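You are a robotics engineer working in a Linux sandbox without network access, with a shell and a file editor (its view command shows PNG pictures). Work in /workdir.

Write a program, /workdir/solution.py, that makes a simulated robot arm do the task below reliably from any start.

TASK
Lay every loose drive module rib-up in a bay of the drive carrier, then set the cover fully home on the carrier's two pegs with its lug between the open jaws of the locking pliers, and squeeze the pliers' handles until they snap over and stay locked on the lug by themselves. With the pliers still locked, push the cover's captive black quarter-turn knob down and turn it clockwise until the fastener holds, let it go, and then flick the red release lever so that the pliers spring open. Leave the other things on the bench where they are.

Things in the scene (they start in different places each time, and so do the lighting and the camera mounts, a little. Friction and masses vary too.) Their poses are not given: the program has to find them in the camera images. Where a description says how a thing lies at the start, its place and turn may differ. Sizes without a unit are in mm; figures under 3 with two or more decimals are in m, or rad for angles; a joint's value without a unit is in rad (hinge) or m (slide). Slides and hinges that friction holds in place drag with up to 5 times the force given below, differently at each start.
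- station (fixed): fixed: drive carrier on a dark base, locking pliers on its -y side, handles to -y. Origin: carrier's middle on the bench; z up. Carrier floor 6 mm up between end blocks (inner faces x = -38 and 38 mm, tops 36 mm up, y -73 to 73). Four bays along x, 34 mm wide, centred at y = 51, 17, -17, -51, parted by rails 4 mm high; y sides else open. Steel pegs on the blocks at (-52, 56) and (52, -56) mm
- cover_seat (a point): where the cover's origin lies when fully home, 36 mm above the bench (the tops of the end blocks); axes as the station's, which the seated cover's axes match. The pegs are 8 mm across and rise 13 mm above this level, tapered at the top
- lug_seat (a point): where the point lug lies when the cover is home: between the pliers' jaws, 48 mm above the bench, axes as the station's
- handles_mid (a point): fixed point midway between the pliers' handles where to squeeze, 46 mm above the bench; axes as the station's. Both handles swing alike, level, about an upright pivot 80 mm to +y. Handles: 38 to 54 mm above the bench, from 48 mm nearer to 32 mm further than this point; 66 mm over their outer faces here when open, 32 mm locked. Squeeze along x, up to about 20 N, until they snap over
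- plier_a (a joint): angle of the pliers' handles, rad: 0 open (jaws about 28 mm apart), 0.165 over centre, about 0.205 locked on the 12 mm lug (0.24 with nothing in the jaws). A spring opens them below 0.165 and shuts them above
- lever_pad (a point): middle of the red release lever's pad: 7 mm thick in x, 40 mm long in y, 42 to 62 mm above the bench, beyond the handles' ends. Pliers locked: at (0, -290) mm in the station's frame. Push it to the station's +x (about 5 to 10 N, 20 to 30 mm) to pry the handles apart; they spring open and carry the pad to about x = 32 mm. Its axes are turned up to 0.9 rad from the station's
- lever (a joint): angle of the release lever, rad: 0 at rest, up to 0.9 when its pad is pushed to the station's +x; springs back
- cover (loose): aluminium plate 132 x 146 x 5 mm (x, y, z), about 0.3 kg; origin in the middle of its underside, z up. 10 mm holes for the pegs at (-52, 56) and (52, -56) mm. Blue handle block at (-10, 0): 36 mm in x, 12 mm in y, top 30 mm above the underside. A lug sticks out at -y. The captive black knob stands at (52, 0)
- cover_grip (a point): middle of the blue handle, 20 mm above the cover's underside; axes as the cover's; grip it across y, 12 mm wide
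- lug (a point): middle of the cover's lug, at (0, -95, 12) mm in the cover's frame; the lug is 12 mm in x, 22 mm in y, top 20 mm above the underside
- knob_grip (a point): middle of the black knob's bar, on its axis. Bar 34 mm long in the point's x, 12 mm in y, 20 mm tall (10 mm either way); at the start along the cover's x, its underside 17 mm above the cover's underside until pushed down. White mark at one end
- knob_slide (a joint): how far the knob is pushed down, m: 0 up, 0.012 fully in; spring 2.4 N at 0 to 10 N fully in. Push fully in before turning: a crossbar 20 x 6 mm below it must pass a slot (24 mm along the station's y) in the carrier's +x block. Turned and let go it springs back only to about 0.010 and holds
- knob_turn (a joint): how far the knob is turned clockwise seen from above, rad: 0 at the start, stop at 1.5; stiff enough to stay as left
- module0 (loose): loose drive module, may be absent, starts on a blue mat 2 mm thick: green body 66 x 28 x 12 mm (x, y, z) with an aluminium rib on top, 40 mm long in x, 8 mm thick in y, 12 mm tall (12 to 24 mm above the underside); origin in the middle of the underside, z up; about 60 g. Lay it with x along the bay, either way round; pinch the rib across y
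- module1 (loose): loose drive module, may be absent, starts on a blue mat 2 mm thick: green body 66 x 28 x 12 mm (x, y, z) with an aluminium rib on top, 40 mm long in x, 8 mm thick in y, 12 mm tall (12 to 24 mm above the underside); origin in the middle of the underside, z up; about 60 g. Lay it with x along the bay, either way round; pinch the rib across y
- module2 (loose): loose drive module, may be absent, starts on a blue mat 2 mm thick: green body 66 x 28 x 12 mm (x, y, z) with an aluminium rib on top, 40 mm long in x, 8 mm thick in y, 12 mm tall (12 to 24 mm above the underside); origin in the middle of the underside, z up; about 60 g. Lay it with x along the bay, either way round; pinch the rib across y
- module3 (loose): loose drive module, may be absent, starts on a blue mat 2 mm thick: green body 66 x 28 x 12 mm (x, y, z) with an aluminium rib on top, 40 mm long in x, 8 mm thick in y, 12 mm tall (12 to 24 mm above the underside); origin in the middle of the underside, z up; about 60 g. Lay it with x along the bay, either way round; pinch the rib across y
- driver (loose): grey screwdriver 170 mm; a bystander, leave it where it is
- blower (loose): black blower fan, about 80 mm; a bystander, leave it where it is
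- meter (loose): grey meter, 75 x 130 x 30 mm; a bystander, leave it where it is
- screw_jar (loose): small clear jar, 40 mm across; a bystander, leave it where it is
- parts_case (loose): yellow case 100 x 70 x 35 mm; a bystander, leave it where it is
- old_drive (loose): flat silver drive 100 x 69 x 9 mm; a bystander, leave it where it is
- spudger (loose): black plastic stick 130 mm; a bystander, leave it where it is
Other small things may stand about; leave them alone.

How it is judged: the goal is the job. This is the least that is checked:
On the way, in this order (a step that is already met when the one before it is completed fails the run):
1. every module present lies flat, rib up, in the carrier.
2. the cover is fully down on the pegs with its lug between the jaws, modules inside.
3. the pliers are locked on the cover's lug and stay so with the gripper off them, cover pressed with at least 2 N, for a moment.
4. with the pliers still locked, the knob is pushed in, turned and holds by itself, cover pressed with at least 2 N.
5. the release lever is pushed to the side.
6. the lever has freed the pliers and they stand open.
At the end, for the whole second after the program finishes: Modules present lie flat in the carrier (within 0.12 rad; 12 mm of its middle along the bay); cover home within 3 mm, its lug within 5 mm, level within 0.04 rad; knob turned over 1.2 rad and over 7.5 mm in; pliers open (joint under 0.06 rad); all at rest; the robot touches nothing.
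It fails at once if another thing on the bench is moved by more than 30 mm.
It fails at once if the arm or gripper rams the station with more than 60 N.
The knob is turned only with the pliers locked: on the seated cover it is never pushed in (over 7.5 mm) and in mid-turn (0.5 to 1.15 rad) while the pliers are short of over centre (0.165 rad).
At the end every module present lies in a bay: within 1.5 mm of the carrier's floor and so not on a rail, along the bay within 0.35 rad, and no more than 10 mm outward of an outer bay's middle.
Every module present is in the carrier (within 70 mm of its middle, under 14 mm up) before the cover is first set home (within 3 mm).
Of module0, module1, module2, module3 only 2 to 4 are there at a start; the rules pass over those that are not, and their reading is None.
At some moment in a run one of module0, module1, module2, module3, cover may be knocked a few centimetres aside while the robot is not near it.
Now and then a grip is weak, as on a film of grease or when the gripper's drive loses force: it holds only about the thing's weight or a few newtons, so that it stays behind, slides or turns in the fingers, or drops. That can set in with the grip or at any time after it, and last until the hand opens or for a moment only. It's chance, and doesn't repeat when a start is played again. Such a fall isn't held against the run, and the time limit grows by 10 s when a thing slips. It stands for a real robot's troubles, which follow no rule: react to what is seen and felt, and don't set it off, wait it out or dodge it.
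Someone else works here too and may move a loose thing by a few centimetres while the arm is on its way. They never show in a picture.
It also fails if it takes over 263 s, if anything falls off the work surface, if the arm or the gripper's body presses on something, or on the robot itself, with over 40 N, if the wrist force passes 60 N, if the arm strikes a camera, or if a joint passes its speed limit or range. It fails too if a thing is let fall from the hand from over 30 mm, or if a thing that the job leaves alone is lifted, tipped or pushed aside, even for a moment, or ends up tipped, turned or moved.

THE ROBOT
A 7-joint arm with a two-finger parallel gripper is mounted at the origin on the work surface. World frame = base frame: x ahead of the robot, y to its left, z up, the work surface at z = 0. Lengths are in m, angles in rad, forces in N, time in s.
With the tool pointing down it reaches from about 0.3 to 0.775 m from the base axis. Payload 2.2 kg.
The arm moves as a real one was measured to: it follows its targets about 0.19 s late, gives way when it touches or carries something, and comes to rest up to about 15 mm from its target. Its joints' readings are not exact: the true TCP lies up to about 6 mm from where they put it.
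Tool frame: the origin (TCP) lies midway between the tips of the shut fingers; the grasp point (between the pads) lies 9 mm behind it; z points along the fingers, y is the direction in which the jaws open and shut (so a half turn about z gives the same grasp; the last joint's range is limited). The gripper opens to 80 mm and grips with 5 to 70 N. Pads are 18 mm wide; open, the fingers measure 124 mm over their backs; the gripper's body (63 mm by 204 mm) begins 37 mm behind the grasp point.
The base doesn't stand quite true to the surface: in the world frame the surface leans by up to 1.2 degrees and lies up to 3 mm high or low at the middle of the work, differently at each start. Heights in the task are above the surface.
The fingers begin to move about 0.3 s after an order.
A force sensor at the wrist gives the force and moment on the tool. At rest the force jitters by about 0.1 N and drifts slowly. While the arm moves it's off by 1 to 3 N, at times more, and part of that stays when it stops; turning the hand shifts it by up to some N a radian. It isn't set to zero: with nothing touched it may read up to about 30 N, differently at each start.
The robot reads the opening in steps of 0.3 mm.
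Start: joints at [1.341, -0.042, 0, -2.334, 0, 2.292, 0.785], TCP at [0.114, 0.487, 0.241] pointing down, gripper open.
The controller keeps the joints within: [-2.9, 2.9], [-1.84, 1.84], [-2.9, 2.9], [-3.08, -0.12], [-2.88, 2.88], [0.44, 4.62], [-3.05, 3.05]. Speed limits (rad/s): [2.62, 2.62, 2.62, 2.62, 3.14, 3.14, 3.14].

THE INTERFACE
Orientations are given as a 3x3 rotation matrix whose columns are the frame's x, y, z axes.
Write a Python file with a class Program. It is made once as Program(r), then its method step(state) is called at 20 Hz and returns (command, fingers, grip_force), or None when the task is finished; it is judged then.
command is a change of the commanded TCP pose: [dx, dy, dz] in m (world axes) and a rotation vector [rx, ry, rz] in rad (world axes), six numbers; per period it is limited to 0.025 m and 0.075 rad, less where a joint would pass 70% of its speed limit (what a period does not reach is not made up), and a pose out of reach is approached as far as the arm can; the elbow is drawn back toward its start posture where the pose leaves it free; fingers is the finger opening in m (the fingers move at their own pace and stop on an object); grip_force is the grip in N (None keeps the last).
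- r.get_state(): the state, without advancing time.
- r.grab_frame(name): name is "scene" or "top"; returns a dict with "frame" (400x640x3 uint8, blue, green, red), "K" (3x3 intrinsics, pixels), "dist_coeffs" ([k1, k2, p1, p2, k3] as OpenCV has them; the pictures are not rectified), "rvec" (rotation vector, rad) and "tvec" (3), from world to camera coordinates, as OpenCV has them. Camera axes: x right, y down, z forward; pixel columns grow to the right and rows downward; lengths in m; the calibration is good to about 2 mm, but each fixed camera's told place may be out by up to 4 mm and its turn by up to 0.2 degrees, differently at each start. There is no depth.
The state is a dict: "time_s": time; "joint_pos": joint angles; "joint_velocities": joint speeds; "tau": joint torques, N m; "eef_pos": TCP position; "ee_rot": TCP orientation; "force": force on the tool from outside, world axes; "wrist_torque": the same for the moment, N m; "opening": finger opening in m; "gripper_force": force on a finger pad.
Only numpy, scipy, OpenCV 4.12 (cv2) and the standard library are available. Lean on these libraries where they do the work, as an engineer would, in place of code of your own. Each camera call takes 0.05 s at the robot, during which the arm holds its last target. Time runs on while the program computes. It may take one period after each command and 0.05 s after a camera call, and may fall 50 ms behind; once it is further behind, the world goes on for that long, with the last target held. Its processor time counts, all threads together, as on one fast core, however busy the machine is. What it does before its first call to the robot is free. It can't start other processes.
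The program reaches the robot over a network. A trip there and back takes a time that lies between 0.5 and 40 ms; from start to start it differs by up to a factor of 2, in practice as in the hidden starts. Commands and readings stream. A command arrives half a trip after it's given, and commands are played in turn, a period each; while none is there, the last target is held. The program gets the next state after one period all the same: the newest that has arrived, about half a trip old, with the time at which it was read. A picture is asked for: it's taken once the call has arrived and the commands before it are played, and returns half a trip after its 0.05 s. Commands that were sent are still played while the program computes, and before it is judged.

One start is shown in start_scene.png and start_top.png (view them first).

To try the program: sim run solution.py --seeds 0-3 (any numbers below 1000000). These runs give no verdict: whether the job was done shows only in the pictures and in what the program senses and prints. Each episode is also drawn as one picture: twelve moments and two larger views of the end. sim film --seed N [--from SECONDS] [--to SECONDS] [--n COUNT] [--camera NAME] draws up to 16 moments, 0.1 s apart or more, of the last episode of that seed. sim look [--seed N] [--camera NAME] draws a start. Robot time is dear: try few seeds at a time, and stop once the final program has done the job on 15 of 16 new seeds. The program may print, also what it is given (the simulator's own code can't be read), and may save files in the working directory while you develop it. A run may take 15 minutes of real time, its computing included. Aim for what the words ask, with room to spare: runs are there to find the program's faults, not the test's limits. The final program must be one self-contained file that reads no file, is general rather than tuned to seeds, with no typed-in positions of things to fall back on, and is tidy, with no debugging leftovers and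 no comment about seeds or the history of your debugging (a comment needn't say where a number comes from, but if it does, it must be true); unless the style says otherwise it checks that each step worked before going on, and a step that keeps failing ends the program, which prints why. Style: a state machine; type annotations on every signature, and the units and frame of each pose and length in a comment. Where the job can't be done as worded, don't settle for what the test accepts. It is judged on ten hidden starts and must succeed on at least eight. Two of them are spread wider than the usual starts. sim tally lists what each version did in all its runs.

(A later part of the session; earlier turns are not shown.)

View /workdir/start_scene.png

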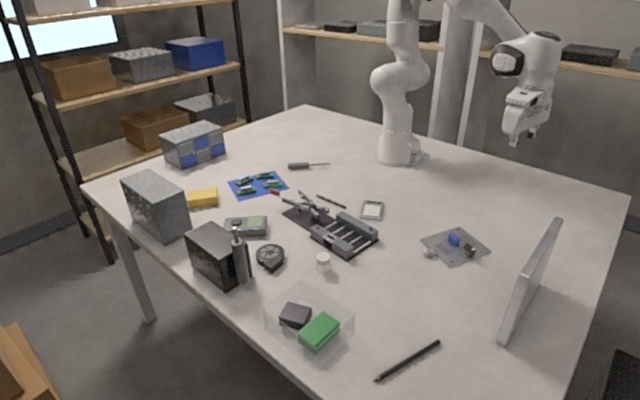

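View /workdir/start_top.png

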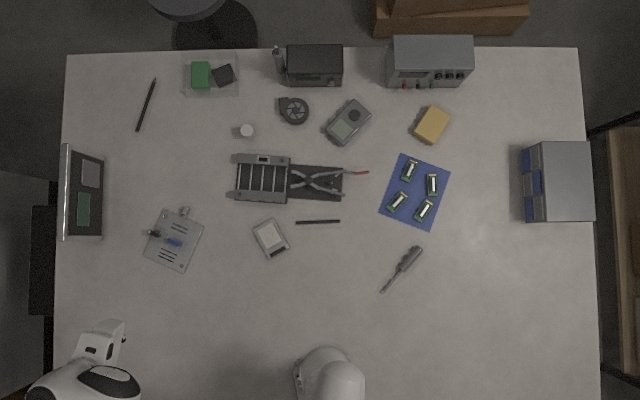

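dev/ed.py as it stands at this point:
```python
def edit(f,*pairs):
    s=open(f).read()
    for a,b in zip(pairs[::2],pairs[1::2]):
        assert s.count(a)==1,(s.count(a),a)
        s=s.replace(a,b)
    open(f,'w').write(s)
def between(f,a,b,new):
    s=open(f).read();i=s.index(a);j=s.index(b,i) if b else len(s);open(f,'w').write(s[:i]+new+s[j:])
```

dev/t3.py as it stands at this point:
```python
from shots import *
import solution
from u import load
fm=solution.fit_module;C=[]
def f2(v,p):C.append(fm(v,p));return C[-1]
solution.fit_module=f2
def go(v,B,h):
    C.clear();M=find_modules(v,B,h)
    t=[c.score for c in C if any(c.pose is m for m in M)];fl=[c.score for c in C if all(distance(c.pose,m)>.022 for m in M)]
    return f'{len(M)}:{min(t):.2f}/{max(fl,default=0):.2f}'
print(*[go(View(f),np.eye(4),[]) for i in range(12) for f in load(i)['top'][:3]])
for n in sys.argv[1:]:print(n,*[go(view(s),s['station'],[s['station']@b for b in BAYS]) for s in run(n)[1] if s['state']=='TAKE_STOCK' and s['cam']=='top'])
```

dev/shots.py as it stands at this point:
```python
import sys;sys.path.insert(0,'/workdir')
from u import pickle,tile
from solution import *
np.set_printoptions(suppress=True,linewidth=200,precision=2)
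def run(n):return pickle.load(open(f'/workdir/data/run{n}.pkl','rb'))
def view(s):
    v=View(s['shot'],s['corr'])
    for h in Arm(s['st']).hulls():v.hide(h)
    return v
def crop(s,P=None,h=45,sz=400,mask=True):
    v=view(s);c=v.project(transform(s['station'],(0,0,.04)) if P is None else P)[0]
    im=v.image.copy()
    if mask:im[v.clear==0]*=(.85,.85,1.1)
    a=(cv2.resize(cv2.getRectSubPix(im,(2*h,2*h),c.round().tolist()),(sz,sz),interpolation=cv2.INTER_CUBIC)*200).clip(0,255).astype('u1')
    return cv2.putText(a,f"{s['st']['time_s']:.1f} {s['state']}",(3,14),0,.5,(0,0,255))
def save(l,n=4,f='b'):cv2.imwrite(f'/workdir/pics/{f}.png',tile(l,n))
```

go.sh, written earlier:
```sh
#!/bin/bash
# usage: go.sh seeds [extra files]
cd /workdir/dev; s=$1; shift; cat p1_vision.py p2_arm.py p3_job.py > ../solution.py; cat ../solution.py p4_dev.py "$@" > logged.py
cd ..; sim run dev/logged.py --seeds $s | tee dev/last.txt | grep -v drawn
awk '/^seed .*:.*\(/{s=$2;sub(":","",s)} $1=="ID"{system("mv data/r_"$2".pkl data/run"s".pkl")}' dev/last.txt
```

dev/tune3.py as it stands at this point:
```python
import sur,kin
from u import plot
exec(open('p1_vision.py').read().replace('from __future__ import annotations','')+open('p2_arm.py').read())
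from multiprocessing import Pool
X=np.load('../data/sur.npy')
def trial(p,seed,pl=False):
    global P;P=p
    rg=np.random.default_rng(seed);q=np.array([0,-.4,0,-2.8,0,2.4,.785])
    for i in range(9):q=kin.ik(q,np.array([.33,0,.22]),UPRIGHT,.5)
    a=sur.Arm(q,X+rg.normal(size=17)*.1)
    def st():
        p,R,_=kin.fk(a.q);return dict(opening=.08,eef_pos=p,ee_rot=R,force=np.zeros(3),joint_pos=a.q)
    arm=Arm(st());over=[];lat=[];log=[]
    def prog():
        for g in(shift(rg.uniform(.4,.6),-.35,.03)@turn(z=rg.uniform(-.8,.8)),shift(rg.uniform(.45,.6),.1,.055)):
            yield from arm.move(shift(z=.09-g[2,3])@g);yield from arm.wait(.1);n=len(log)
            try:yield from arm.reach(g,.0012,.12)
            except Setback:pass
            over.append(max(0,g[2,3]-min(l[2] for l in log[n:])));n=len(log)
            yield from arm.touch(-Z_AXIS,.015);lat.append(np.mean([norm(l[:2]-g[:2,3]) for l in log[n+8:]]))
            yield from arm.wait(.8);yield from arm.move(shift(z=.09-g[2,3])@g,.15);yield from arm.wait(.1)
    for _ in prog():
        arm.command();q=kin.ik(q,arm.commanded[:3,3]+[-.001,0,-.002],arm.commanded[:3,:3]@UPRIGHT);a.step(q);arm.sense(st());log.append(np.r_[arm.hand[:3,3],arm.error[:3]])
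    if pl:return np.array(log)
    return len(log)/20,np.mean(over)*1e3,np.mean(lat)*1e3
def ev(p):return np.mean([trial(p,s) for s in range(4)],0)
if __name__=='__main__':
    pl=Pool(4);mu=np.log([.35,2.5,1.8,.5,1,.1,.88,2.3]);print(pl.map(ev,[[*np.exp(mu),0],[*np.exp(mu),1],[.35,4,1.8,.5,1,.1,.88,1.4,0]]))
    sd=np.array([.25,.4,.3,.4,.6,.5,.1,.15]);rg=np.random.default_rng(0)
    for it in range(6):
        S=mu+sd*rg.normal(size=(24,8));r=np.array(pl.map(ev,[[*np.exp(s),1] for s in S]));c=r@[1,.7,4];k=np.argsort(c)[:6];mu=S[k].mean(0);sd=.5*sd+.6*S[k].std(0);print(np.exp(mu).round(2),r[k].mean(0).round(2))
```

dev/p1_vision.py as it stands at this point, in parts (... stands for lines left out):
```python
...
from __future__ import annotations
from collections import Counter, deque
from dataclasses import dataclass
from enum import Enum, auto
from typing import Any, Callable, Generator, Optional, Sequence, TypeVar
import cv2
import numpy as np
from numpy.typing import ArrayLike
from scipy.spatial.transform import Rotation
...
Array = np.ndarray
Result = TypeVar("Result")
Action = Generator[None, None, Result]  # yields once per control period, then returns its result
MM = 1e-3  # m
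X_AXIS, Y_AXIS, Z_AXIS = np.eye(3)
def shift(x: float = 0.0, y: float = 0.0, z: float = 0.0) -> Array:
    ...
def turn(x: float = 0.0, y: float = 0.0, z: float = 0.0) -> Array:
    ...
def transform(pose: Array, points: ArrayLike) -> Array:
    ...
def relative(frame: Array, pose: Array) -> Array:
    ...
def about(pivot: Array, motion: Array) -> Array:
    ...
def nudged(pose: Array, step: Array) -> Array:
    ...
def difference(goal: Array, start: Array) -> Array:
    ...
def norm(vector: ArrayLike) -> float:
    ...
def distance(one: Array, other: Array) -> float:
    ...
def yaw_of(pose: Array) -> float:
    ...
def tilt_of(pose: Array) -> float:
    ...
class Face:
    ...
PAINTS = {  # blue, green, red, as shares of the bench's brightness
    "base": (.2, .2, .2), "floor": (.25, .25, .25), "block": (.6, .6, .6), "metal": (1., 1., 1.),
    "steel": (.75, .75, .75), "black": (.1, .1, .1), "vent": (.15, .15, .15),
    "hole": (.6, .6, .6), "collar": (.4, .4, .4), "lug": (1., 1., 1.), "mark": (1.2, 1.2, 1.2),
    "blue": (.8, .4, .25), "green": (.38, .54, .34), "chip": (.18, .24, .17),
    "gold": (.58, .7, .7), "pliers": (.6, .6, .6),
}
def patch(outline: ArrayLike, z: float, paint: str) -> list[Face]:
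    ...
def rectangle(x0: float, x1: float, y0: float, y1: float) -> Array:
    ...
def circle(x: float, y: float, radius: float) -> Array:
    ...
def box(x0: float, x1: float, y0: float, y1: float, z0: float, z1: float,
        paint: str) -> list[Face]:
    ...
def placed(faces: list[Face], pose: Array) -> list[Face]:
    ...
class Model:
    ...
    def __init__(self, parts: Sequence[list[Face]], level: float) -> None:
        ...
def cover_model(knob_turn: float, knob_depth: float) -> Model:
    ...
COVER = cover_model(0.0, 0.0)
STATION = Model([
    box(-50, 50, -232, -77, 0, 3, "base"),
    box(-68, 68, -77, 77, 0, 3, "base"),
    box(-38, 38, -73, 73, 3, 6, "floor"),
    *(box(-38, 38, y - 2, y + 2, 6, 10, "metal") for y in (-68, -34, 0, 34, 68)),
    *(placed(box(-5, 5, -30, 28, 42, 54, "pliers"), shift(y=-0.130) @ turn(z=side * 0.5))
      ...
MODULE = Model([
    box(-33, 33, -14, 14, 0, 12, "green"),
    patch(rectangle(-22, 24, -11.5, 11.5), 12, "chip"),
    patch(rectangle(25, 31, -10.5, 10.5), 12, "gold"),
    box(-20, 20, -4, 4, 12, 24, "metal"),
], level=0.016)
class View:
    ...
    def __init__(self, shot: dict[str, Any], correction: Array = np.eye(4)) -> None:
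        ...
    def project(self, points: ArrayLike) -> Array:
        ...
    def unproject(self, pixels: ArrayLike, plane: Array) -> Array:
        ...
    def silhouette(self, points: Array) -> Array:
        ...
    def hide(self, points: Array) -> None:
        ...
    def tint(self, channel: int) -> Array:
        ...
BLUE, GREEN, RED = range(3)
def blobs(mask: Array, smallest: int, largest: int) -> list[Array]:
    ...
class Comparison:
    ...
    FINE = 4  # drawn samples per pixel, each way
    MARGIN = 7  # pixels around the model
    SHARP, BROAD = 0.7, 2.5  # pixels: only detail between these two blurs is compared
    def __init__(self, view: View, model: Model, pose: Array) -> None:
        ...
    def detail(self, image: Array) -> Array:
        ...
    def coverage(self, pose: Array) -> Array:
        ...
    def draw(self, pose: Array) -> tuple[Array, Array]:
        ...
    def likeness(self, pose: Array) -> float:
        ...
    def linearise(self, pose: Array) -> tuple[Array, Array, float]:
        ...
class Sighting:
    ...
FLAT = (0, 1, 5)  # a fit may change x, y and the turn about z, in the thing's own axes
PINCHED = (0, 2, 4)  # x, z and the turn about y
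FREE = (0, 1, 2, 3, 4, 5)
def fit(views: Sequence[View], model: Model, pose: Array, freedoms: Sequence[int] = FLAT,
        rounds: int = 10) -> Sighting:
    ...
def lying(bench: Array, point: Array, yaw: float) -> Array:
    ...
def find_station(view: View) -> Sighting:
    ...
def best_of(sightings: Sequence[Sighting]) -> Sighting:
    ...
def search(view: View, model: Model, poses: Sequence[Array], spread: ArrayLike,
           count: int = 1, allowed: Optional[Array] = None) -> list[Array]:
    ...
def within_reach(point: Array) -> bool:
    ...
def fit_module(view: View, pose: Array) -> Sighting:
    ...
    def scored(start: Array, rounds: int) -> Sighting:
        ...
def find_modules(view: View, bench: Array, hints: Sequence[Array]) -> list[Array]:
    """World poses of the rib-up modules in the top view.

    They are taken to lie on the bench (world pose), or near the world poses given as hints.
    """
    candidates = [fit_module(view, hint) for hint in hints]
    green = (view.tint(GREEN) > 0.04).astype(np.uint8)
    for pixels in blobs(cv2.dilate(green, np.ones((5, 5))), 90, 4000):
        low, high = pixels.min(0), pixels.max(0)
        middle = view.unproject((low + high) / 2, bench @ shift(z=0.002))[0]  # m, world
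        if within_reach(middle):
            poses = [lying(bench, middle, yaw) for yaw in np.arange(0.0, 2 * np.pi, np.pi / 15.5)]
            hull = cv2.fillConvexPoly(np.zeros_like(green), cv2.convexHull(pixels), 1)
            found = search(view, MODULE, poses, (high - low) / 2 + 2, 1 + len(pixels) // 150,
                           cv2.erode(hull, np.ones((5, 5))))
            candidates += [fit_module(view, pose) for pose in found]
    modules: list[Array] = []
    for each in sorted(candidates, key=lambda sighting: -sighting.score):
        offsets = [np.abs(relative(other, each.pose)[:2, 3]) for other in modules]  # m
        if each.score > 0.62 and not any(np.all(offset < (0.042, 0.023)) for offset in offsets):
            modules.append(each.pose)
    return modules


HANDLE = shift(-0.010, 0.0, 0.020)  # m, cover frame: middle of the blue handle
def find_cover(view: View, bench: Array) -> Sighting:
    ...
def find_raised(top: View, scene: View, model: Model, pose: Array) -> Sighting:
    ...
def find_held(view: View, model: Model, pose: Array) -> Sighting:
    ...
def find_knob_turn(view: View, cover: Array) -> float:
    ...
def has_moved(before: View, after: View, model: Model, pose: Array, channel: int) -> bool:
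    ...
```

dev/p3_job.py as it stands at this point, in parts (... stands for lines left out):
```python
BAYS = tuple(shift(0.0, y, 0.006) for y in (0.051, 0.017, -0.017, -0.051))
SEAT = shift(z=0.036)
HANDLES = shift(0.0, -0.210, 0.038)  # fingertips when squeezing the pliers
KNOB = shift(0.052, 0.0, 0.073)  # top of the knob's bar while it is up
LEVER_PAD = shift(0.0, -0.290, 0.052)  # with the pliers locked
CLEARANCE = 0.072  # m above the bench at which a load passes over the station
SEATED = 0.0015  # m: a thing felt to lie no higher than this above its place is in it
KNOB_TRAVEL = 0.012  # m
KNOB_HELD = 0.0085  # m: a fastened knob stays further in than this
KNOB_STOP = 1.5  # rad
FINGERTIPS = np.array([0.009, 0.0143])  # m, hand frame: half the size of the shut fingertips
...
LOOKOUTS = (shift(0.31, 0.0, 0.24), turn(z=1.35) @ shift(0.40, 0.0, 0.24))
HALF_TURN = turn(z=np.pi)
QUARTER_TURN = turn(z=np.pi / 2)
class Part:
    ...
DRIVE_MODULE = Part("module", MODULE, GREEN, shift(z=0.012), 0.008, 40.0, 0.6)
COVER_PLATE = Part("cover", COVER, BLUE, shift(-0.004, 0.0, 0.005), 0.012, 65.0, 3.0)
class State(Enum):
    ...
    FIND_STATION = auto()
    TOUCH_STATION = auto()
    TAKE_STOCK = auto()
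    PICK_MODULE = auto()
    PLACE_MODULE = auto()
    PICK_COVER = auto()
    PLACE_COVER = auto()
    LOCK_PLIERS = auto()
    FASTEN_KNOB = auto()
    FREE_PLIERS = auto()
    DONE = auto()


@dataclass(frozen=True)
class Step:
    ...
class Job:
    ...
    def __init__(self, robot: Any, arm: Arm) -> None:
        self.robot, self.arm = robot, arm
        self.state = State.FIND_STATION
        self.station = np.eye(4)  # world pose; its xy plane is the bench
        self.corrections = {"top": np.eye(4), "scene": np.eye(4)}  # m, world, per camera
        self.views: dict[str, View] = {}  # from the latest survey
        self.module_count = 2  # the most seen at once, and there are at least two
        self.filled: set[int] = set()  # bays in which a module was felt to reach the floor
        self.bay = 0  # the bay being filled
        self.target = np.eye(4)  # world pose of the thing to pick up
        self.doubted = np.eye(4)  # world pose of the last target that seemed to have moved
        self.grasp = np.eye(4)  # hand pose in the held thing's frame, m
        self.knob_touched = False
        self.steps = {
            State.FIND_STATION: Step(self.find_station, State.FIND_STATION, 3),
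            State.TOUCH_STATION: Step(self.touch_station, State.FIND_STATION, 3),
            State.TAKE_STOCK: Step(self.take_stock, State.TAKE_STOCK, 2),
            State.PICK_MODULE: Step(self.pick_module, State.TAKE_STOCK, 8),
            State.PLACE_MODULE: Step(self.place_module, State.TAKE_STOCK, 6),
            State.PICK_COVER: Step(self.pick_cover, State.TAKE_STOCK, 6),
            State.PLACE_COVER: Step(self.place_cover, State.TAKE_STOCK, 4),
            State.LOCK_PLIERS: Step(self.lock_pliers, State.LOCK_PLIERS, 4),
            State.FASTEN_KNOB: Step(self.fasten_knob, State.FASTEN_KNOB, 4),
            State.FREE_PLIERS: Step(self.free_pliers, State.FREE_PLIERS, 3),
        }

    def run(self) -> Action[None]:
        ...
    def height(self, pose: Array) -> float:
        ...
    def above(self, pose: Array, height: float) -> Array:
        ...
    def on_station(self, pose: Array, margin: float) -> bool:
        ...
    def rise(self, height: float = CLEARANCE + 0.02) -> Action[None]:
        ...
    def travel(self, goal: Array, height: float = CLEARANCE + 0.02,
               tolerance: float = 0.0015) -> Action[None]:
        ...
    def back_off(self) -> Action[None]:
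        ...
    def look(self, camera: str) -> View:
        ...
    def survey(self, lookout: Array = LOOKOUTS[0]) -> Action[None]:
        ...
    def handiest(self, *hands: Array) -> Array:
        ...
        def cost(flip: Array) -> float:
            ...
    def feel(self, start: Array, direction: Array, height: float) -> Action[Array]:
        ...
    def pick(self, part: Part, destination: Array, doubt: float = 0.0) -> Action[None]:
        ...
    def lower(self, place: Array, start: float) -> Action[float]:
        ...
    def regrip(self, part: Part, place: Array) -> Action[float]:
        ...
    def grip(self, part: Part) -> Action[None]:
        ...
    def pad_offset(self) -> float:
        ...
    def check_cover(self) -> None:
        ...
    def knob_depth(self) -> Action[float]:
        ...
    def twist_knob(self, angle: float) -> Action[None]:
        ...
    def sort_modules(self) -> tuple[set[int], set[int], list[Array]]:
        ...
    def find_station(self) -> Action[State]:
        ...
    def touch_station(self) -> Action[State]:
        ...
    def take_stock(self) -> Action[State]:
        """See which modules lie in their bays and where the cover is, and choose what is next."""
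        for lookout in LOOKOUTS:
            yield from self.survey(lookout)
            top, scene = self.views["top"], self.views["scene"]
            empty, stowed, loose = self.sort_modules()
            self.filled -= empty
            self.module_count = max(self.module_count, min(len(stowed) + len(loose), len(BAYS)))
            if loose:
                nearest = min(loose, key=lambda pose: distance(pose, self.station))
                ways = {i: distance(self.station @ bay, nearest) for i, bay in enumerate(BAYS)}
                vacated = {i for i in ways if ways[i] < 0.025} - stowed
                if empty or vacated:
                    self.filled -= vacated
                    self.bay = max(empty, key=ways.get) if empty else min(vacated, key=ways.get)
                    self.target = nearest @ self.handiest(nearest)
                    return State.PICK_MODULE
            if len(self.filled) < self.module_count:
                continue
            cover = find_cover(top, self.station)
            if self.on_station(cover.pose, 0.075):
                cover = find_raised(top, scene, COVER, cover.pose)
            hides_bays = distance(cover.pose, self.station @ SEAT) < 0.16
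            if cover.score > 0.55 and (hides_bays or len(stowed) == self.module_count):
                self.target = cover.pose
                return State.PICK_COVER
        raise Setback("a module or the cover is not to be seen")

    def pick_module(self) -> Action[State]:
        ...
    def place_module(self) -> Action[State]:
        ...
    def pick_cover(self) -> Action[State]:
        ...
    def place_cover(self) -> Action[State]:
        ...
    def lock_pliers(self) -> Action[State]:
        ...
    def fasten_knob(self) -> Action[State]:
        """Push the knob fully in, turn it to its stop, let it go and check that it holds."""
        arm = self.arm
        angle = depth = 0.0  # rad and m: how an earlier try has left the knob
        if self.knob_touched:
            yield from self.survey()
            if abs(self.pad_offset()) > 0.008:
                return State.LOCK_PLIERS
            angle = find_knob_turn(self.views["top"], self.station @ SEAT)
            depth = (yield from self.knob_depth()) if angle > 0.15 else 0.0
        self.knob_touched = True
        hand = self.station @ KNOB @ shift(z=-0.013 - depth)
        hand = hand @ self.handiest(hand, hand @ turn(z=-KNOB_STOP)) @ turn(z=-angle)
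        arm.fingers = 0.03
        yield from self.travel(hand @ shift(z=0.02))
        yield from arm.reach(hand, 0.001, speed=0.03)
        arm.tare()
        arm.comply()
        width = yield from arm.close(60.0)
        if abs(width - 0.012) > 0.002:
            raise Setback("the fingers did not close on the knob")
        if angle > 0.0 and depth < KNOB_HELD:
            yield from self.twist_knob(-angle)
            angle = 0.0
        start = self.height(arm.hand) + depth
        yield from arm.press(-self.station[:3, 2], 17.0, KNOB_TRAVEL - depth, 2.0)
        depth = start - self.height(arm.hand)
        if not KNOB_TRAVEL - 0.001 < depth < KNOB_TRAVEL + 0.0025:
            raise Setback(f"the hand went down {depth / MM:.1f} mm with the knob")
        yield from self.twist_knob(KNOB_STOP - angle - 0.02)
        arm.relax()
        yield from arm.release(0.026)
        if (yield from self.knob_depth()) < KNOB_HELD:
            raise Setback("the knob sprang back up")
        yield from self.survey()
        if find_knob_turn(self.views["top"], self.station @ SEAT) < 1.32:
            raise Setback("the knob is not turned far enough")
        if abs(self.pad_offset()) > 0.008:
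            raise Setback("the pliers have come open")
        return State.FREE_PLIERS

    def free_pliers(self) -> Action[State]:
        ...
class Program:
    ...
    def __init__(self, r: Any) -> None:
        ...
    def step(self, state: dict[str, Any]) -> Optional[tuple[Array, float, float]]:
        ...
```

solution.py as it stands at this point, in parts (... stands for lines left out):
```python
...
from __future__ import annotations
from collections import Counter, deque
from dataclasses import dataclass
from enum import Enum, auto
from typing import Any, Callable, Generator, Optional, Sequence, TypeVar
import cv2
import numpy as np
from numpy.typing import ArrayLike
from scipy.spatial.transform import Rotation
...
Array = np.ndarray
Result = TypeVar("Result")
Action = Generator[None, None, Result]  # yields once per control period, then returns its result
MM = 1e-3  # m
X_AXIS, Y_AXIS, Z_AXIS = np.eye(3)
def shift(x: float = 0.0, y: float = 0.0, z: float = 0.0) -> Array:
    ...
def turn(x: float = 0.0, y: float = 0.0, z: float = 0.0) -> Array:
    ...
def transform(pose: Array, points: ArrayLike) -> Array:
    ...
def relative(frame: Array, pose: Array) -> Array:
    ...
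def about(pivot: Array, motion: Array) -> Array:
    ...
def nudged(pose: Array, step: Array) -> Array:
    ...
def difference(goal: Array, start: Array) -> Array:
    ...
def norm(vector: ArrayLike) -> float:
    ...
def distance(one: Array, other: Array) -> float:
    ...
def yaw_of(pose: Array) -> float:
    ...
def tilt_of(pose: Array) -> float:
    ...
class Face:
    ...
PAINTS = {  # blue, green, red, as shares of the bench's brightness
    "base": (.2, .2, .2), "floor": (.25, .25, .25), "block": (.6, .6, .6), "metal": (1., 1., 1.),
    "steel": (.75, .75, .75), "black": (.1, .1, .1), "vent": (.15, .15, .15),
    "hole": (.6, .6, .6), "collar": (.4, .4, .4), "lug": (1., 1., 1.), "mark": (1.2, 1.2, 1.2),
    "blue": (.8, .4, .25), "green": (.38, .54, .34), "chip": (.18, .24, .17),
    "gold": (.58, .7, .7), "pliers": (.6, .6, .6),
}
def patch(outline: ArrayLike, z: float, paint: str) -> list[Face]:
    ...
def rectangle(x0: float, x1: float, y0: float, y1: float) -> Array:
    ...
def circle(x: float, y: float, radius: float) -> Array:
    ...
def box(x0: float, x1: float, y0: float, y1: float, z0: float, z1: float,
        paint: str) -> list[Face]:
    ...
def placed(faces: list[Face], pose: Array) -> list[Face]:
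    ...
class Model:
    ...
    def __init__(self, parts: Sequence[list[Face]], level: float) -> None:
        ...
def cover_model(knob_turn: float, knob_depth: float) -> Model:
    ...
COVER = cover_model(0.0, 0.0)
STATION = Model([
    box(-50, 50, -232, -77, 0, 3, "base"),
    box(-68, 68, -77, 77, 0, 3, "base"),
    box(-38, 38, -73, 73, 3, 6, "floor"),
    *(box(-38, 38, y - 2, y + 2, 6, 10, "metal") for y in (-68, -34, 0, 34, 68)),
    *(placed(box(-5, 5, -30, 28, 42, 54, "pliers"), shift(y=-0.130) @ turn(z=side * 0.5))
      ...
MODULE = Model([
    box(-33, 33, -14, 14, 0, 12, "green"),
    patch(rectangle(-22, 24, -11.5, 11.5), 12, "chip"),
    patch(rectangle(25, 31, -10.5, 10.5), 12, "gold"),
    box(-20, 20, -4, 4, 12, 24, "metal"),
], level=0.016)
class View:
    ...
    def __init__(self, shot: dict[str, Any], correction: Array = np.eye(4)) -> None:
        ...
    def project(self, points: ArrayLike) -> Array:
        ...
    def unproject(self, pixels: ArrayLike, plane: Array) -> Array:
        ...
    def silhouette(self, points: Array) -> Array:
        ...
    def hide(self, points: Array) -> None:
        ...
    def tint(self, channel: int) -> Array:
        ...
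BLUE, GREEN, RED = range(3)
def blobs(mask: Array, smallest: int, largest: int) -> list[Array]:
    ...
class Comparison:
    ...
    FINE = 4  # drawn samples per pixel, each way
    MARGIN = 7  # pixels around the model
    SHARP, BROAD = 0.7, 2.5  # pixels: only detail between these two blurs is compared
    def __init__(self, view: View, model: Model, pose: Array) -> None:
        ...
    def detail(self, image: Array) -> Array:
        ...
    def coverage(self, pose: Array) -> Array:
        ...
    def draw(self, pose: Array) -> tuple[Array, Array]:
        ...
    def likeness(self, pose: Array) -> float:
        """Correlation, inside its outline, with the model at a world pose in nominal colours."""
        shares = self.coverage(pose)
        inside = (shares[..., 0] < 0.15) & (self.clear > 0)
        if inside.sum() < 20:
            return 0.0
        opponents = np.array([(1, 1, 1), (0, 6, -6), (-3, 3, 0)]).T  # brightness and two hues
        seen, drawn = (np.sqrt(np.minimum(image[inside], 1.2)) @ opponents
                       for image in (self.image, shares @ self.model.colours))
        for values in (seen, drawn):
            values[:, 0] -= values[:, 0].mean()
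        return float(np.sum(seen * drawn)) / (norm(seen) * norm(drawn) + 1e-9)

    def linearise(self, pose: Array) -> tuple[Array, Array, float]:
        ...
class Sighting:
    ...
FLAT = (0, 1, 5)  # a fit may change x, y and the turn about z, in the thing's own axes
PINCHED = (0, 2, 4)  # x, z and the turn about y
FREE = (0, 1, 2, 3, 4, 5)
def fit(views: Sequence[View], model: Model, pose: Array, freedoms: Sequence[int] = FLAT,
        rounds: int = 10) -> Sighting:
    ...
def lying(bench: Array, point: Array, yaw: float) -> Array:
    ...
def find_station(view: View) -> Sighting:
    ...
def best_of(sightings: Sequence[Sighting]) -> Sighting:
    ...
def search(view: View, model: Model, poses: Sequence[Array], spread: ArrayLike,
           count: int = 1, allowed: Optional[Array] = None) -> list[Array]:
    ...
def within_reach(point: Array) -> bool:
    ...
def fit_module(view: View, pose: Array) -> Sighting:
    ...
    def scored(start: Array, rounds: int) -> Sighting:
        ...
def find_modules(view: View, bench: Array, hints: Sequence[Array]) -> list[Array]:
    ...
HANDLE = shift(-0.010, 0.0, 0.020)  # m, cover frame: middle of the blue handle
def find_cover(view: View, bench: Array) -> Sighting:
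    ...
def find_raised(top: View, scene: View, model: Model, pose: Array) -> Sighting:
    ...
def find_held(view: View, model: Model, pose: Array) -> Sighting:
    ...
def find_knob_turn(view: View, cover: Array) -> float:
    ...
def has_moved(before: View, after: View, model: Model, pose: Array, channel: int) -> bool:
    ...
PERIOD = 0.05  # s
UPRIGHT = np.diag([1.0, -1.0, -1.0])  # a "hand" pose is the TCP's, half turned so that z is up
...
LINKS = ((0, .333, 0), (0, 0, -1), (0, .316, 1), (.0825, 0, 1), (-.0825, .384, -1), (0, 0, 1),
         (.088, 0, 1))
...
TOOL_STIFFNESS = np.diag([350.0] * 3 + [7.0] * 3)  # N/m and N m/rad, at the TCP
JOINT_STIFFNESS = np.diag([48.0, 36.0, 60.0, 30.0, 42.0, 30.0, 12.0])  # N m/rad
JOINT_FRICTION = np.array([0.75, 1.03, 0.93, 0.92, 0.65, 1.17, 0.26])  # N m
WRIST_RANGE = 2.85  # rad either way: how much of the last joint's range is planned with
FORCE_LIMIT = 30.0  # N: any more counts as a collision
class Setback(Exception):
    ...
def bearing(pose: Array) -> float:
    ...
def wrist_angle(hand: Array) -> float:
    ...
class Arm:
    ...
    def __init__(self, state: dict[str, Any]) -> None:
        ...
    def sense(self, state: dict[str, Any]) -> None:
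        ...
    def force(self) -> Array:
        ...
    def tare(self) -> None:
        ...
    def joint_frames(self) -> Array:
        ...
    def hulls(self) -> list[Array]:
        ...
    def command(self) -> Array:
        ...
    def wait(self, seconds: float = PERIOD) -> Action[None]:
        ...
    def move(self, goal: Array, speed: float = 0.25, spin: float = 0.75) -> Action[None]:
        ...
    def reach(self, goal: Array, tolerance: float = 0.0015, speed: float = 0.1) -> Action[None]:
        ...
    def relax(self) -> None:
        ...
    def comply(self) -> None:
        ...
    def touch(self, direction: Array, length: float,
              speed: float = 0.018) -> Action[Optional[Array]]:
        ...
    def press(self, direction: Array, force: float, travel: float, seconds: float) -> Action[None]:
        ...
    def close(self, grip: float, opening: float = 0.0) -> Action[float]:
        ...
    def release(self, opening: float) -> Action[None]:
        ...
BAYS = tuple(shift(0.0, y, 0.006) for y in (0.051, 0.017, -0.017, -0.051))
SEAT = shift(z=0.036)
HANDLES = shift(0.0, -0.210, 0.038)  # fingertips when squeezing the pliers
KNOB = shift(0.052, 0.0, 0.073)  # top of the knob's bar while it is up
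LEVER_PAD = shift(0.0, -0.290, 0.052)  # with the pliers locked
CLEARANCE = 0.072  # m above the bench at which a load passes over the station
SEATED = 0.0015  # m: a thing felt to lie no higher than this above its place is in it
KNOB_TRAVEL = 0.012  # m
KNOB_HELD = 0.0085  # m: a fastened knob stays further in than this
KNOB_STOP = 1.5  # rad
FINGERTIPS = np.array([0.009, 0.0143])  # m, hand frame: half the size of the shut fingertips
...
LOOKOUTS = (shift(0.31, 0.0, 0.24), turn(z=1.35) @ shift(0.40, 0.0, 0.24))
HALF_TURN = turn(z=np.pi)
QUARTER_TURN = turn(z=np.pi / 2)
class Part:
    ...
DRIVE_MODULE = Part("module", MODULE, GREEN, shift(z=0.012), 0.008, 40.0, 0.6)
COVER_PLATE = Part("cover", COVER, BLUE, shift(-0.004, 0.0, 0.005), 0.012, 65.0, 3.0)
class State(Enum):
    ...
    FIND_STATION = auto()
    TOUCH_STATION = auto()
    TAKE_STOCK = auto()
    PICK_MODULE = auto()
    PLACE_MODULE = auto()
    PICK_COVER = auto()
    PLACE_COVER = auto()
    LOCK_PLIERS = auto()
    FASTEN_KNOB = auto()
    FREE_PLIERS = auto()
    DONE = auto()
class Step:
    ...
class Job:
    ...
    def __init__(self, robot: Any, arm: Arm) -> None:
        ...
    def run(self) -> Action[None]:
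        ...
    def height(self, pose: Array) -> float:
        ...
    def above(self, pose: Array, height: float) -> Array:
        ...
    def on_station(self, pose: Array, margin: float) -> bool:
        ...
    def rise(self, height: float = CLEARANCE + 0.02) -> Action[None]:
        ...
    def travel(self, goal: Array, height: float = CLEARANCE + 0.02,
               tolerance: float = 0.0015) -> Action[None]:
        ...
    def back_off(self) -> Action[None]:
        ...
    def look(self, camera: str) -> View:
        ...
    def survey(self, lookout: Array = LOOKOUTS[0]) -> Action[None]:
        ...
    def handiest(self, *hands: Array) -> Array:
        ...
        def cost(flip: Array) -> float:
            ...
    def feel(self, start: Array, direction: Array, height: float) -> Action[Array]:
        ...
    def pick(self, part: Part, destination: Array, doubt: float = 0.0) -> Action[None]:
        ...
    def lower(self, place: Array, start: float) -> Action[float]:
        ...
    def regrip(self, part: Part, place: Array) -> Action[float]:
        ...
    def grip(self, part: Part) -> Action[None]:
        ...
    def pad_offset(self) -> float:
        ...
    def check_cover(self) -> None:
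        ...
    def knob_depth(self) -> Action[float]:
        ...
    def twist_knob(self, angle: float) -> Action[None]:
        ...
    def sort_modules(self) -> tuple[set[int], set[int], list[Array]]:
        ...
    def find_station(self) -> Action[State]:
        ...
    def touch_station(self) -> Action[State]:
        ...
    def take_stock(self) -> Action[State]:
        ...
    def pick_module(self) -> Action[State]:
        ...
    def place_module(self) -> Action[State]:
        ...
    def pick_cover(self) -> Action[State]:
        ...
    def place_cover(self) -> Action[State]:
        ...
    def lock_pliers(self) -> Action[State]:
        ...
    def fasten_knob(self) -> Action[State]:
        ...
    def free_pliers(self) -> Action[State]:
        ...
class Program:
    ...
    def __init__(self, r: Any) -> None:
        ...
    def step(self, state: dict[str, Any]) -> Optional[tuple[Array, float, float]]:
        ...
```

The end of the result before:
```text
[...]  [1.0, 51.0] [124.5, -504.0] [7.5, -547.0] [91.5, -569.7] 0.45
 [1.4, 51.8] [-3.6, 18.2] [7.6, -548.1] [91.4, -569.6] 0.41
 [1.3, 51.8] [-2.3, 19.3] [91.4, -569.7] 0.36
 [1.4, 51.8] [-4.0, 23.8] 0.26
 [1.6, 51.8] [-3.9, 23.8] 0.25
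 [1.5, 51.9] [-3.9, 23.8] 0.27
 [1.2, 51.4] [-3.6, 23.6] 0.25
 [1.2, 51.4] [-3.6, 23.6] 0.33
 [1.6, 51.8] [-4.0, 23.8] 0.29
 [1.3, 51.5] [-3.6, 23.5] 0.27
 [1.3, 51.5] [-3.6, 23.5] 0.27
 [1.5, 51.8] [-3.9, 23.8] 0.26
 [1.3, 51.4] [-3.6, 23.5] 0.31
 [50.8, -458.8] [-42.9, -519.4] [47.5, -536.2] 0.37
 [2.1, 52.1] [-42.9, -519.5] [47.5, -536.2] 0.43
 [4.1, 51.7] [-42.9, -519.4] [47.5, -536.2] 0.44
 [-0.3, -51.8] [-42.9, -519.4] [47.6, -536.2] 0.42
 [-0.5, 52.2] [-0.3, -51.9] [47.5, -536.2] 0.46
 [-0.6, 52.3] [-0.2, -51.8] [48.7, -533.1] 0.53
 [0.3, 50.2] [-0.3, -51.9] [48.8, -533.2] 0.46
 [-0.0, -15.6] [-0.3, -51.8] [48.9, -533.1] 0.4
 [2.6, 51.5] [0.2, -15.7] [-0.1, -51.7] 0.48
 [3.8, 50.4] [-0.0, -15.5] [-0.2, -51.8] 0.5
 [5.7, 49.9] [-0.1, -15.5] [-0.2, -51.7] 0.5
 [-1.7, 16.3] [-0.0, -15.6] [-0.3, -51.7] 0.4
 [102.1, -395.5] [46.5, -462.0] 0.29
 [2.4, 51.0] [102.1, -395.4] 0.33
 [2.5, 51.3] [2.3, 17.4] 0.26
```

```bash
cd /workdir/dev; python3 - <<'E'
from ed import *
edit('p1_vision.py','''            values[:, 0] -= values[:, 0].mean()
        return float(np.sum(seen * drawn)) / (norm(seen) * norm(drawn) + 1e-9)''','''            values[:, ::2] -= values[:, ::2].mean(axis=0)  # sheen and the blue mat shift these
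        contrast = max(norm(seen), 0.7 * norm(drawn))  # a faint pattern scores low
        return float(np.sum(seen * drawn)) / (contrast * norm(drawn) + 1e-9)''')
E
cat p1_vision.py p2_arm.py p3_job.py > ../solution.py; export OMP_NUM_THREADS=1; python3 t3.py A2 A3 A4 A5 A10
```

```text
4:0.82/0.18 4:0.80/0.17 4:0.81/0.18 3:0.79/0.15 3:0.80/0.14 3:0.77/0.14 4:0.77/0.15 4:0.78/0.13 4:0.76/0.12 3:0.75/0.50 3:0.75/0.50 3:0.76/0.50 3:0.80/0.21 3:0.80/0.21 3:0.81/0.20 4:0.68/0.16 4:0.68/0.17 4:0.68/0.15 3:0.74/0.13 3:0.73/0.16 3:0.74/0.14 2:0.79/0.20 2:0.79/0.21 2:0.79/0.21 3:0.80/0.14 3:0.79/0.12 3:0.81/0.14 3:0.68/0.14 3:0.68/0.15 3:0.68/0.15 2:0.85/0.13 2:0.84/0.13 2:0.85/0.13 4:0.83/0.19 4:0.84/0.18 4:0.84/0.18
A2 4:0.75/0.14 4:0.76/0.22 4:0.77/0.35 3:0.77/0.42 2:0.78/0.42 2:0.77/0.42 2:0.78/0.38 2:0.72/0.40 2:0.72/0.39 2:0.78/0.41 2:0.72/0.40 2:0.72/0.39 2:0.78/0.42 2:0.72/0.40
A3 3:0.75/0.17 3:0.75/0.20 3:0.76/0.49 3:0.85/0.39 3:0.86/0.40
A4 3:0.80/0.20 3:0.80/0.21 3:0.80/0.21 3:0.80/0.35 3:0.80/0.47 3:0.79/0.20 3:0.79/0.47 3:0.79/0.50 3:0.82/0.45 3:0.84/0.49 3:0.79/0.46 3:0.86/0.42
A5 4:0.66/0.16 4:0.67/0.16 4:0.69/0.32 4:0.72/0.33 4:0.83/0.57
A10 2:0.80/0.14 2:0.81/0.14 2:0.84/0.42
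```

```bash
cd /workdir/dev; python3 - <<'E'
from ed import *
edit('p1_vision.py','each.score > 0.62','each.score > 0.55')
edit('p3_job.py','''            self.module_count = max(self.module_count, min(len(stowed) + len(loose), len(BAYS)))
            if loose:''','''            waiting = sum(not self.on_station(pose, 0.0) for pose in loose)
            self.module_count = max(self.module_count, min(len(stowed) + waiting, len(BAYS)))
            if loose and len(stowed) < self.module_count:''')
E
cat > sm.py <<'E'
from shots import *
for n in sys.argv[1:]:
    L,S,E,ST=run(n);print('--',n,ST[:2,3],round(yaw_of(ST),2));st=''
    for e in E:
        w=e.split()
        if w[1]=='==':st=w[2]
        elif st.startswith('PLACE') or w[1] in('find_cover','find_raised','find_knob_turn','press') or st=='LOCK_PLIERS':print('  ',' '.join(w))
E
./go.sh 6 ; ./go.sh 8-9; ./go.sh 11; python3 sm.py 6 8 9 11
```

```text
seed 6: ran (159.23 s, 2.02 s of it while the program computed)
  peaks (forces smoothed over 0.04 s; joint_speed as a share of its limit): {'wrist_N': 19.38, 'joint_speed': 0.57}; upsets: ['module0 knocked at 25.9 s']
  printed:
    69.3 s, PICK_MODULE: the load slipped from the fingers
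    80.0 s, PICK_MODULE: the load slipped from the fingers
    Job done with 3 modules.
    ID 120247 corr [  5.4  -2.1   0.5 -10.9] [ -0.2  -2.8   2.6 -10.9] lean [   6.9   -2.8 1000. ]
1 run
seed 8: ran (156.25 s, 2.42 s of it while the program computed)
  peaks (forces smoothed over 0.04 s; joint_speed as a share of its limit): {'wrist_N': 19.67, 'joint_speed': 0.55}; upsets: ['cover knocked at 15.1 s', 'cover was moved 16 mm at 87.1 s']
  printed:
    34.0 s, PICK_MODULE: the load slipped from the fingers
    91.7 s, PICK_COVER: the fingers did not close on the cover
    Job done with 3 modules.
    ID 226061 corr [ 1.6 -2.2  0.1 -6.3] [-0.5 -2.9  3.3 -6.3] lean [  -0.2    2.9 1000. ]
seed 9: ran (138.01 s, 1.44 s of it while the program computed)
  peaks (forces smoothed over 0.04 s; joint_speed as a share of its limit): {'wrist_N': 19.37, 'joint_speed': 0.57}; upsets: ['cover knocked at 37.9 s', 'cover was moved 22 mm at 78.8 s']
  printed:
    Job done with 3 modules.
    ID 151985 corr [-2.1 -4.9 -0.8 -5.1] [ 2.5 -7.1  3.1 -5.1] lean [   6.     6.7 1000. ]
2 run
seed 11: ran (148.51 s, 2.12 s of it while the program computed)
  peaks (forces smoothed over 0.04 s; joint_speed as a share of its limit): {'wrist_N': 18.71, 'joint_speed': 0.54}; upsets: ['module3 knocked at 22.5 s']
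  printed:
    Job done with 4 modules.
    ID 210082 corr [ 7.3 -1.6  0.5 -8.9] [ 2.  -1.9  0.4 -8.9] lean [-13.7   6.7 999.9]
1 run
-- 6 [0.6  0.12] -0.04
   40.9 touch [ 0.4 -50.5 17.9 1.7 4.1] F[-1.1 -0.1 4.4]
   58.6 touch [ 0.2 -16.9 17.8 -0.4 1. ] F[-1.5 -0.1 5.4]
   97.2 touch [-0.1 16.9 17.9 0.9 1.1] F[-0.8 -0.3 4.1]
   100.7 find_cover [ -95.8 -462.2 0. -1282.2 0. ] 0.83
   112.1 find_held [ 1.6 -1.8 72.5 -0.9 55.9] 0.72 from [-2.1 -1.8 70.7 -0.6 10. ]
   114.9 touch [-7.4 0.1 44. -5.2 51.6] F[-0.1 -0.1 5.2]
   115.8 press [-7.4 0. 43.2 -5.8 50.1] F[ 1.2 -0. 12.1]
   117.2 touch [-7.5 -0.3 40.9 -6.5 49.8] F[-1.4 -0.7 3.6]
   126.1 close 30.0 40N F[-1.7 -4.2 -5. ]
   137.9 press [51.4 0.4 47.4 4.9 5.6] F[-2.8 -0.4 19.1]
   148.8 find_knob_turn 1.5
-- 8 [0.51 0.04] 0.08
   49.7 touch [ 0.7 -50.8 17.9 -2. 3.8] F[-1.4 0. 5. ]
   65.8 touch [ 0.8 -16.7 17.9 1. 4.3] F[-1.2 0.2 6. ]
   81.9 touch [ 0.8 17. 18. 2.3 3.9] F[-1.1 0.1 5. ]
   85.2 find_cover [ -63.6 -406. -0. 2223.6 0. ] 0.76
   95.2 find_cover [ -52.8 -394.5 0. 2225.9 0. ] 0.77
   109.7 find_held [-2.4 -0.7 69.4 -1.1 23.3] 0.86 from [-0.4 -0.7 68.6 -1.1 17.8]
   112.5 touch [ -2.6 0.1 41.5 3139.2 8.3] F[-1.8 -0. 6.6]
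   113.4 press [ -2.4 0.2 41. 3140.1 6.7] F[-2.8 0.1 16.4]
   124.9 close 30.0 40N F[-1.9 2.2 1.3]
   135.6 press [52.9 -0.3 47.9 -2.7 9.4] F[-2.9 -0.1 18.8]
   146.2 find_knob_turn 1.5
-- 9 [0.58 0.13] 0.08
   41.2 touch [ 0.3 -51. 18.1 5.6 2.8] F[-1. -0.2 4.2]
   57.3 touch [ 0.4 -16.5 18. 0.2 3.4] F[-1. -0.5 4.3]
   73.7 touch [ 0.3 17.7 18. -1.8 3.5] F[-1. -0.3 3.8]
   77.2 find_cover [ -168. -389.2 -0. -2795.9 0. ] 0.81
   89.8 find_held [22. -1.3 66.7 -3. 3.1] 0.67 from [-0.9 -1.2 68.7 -3. 12.7]
   93.2 touch [ -27.8 -0.3 41.1 3137.7 18. ] F[-4. -0.8 6.3]
   94.1 press [ -27.9 -0.2 40.9 3137.5 19.7] F[-6.5 -1.5 15.6]
   105.8 close 30.0 40N F[-0.9 -4.7 1.1]
   117.3 press [51.3 0.1 47.4 -1.1 7.6] F[-3.2 -0.8 19.2]
   128.0 find_knob_turn 1.45
-- 11 [0.49 0.03] -0.15
   39.7 touch [ 1.1 -51. 18. 5.7 5.1] F[-1.3 0.5 5.7]
   55.8 touch [ 0.9 -16.5 18. 0.3 4.7] F[-0.7 0.1 5.3]
   71.7 touch [ 1. 17.4 18. 0. 4.6] F[-1. 0. 5.2]
   87.5 touch [ 1.3 51.7 19.5 -0.1 6.2] F[-0.7 -0.2 4.5]
   88.7 touch [ 0.2 50.9 18. 0.1 0.8] F[-0.8 -0.2 3.4]
   92.0 find_cover [ -11.1 -479.4 -0. 327. 0. ] 0.82
   102.9 find_held [ -2.5 -1.1 77.7 0.8 106.6] 0.77 from [-2.2 -1.1 71. 0.9 14.2]
   105.4 touch [-3.1 -0.2 45.9 0.7 96. ] F[-1.2 0.3 4.9]
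   106.3 press [-3. -0.3 44.3 -5.8 94.1] F[-0. -0.1 14.4]
   107.7 touch [-2.9 -0.3 41.2 -9.9 97.3] F[-1.4 0.4 4.3]
   116.6 close 30.0 40N F[ 4.1 -0.7 -7.7]
   127.6 press [52.8 -0.1 47.7 2.5 7.1] F[-3. 0.1 18.6]
   138.6 find_knob_turn 1.5
```

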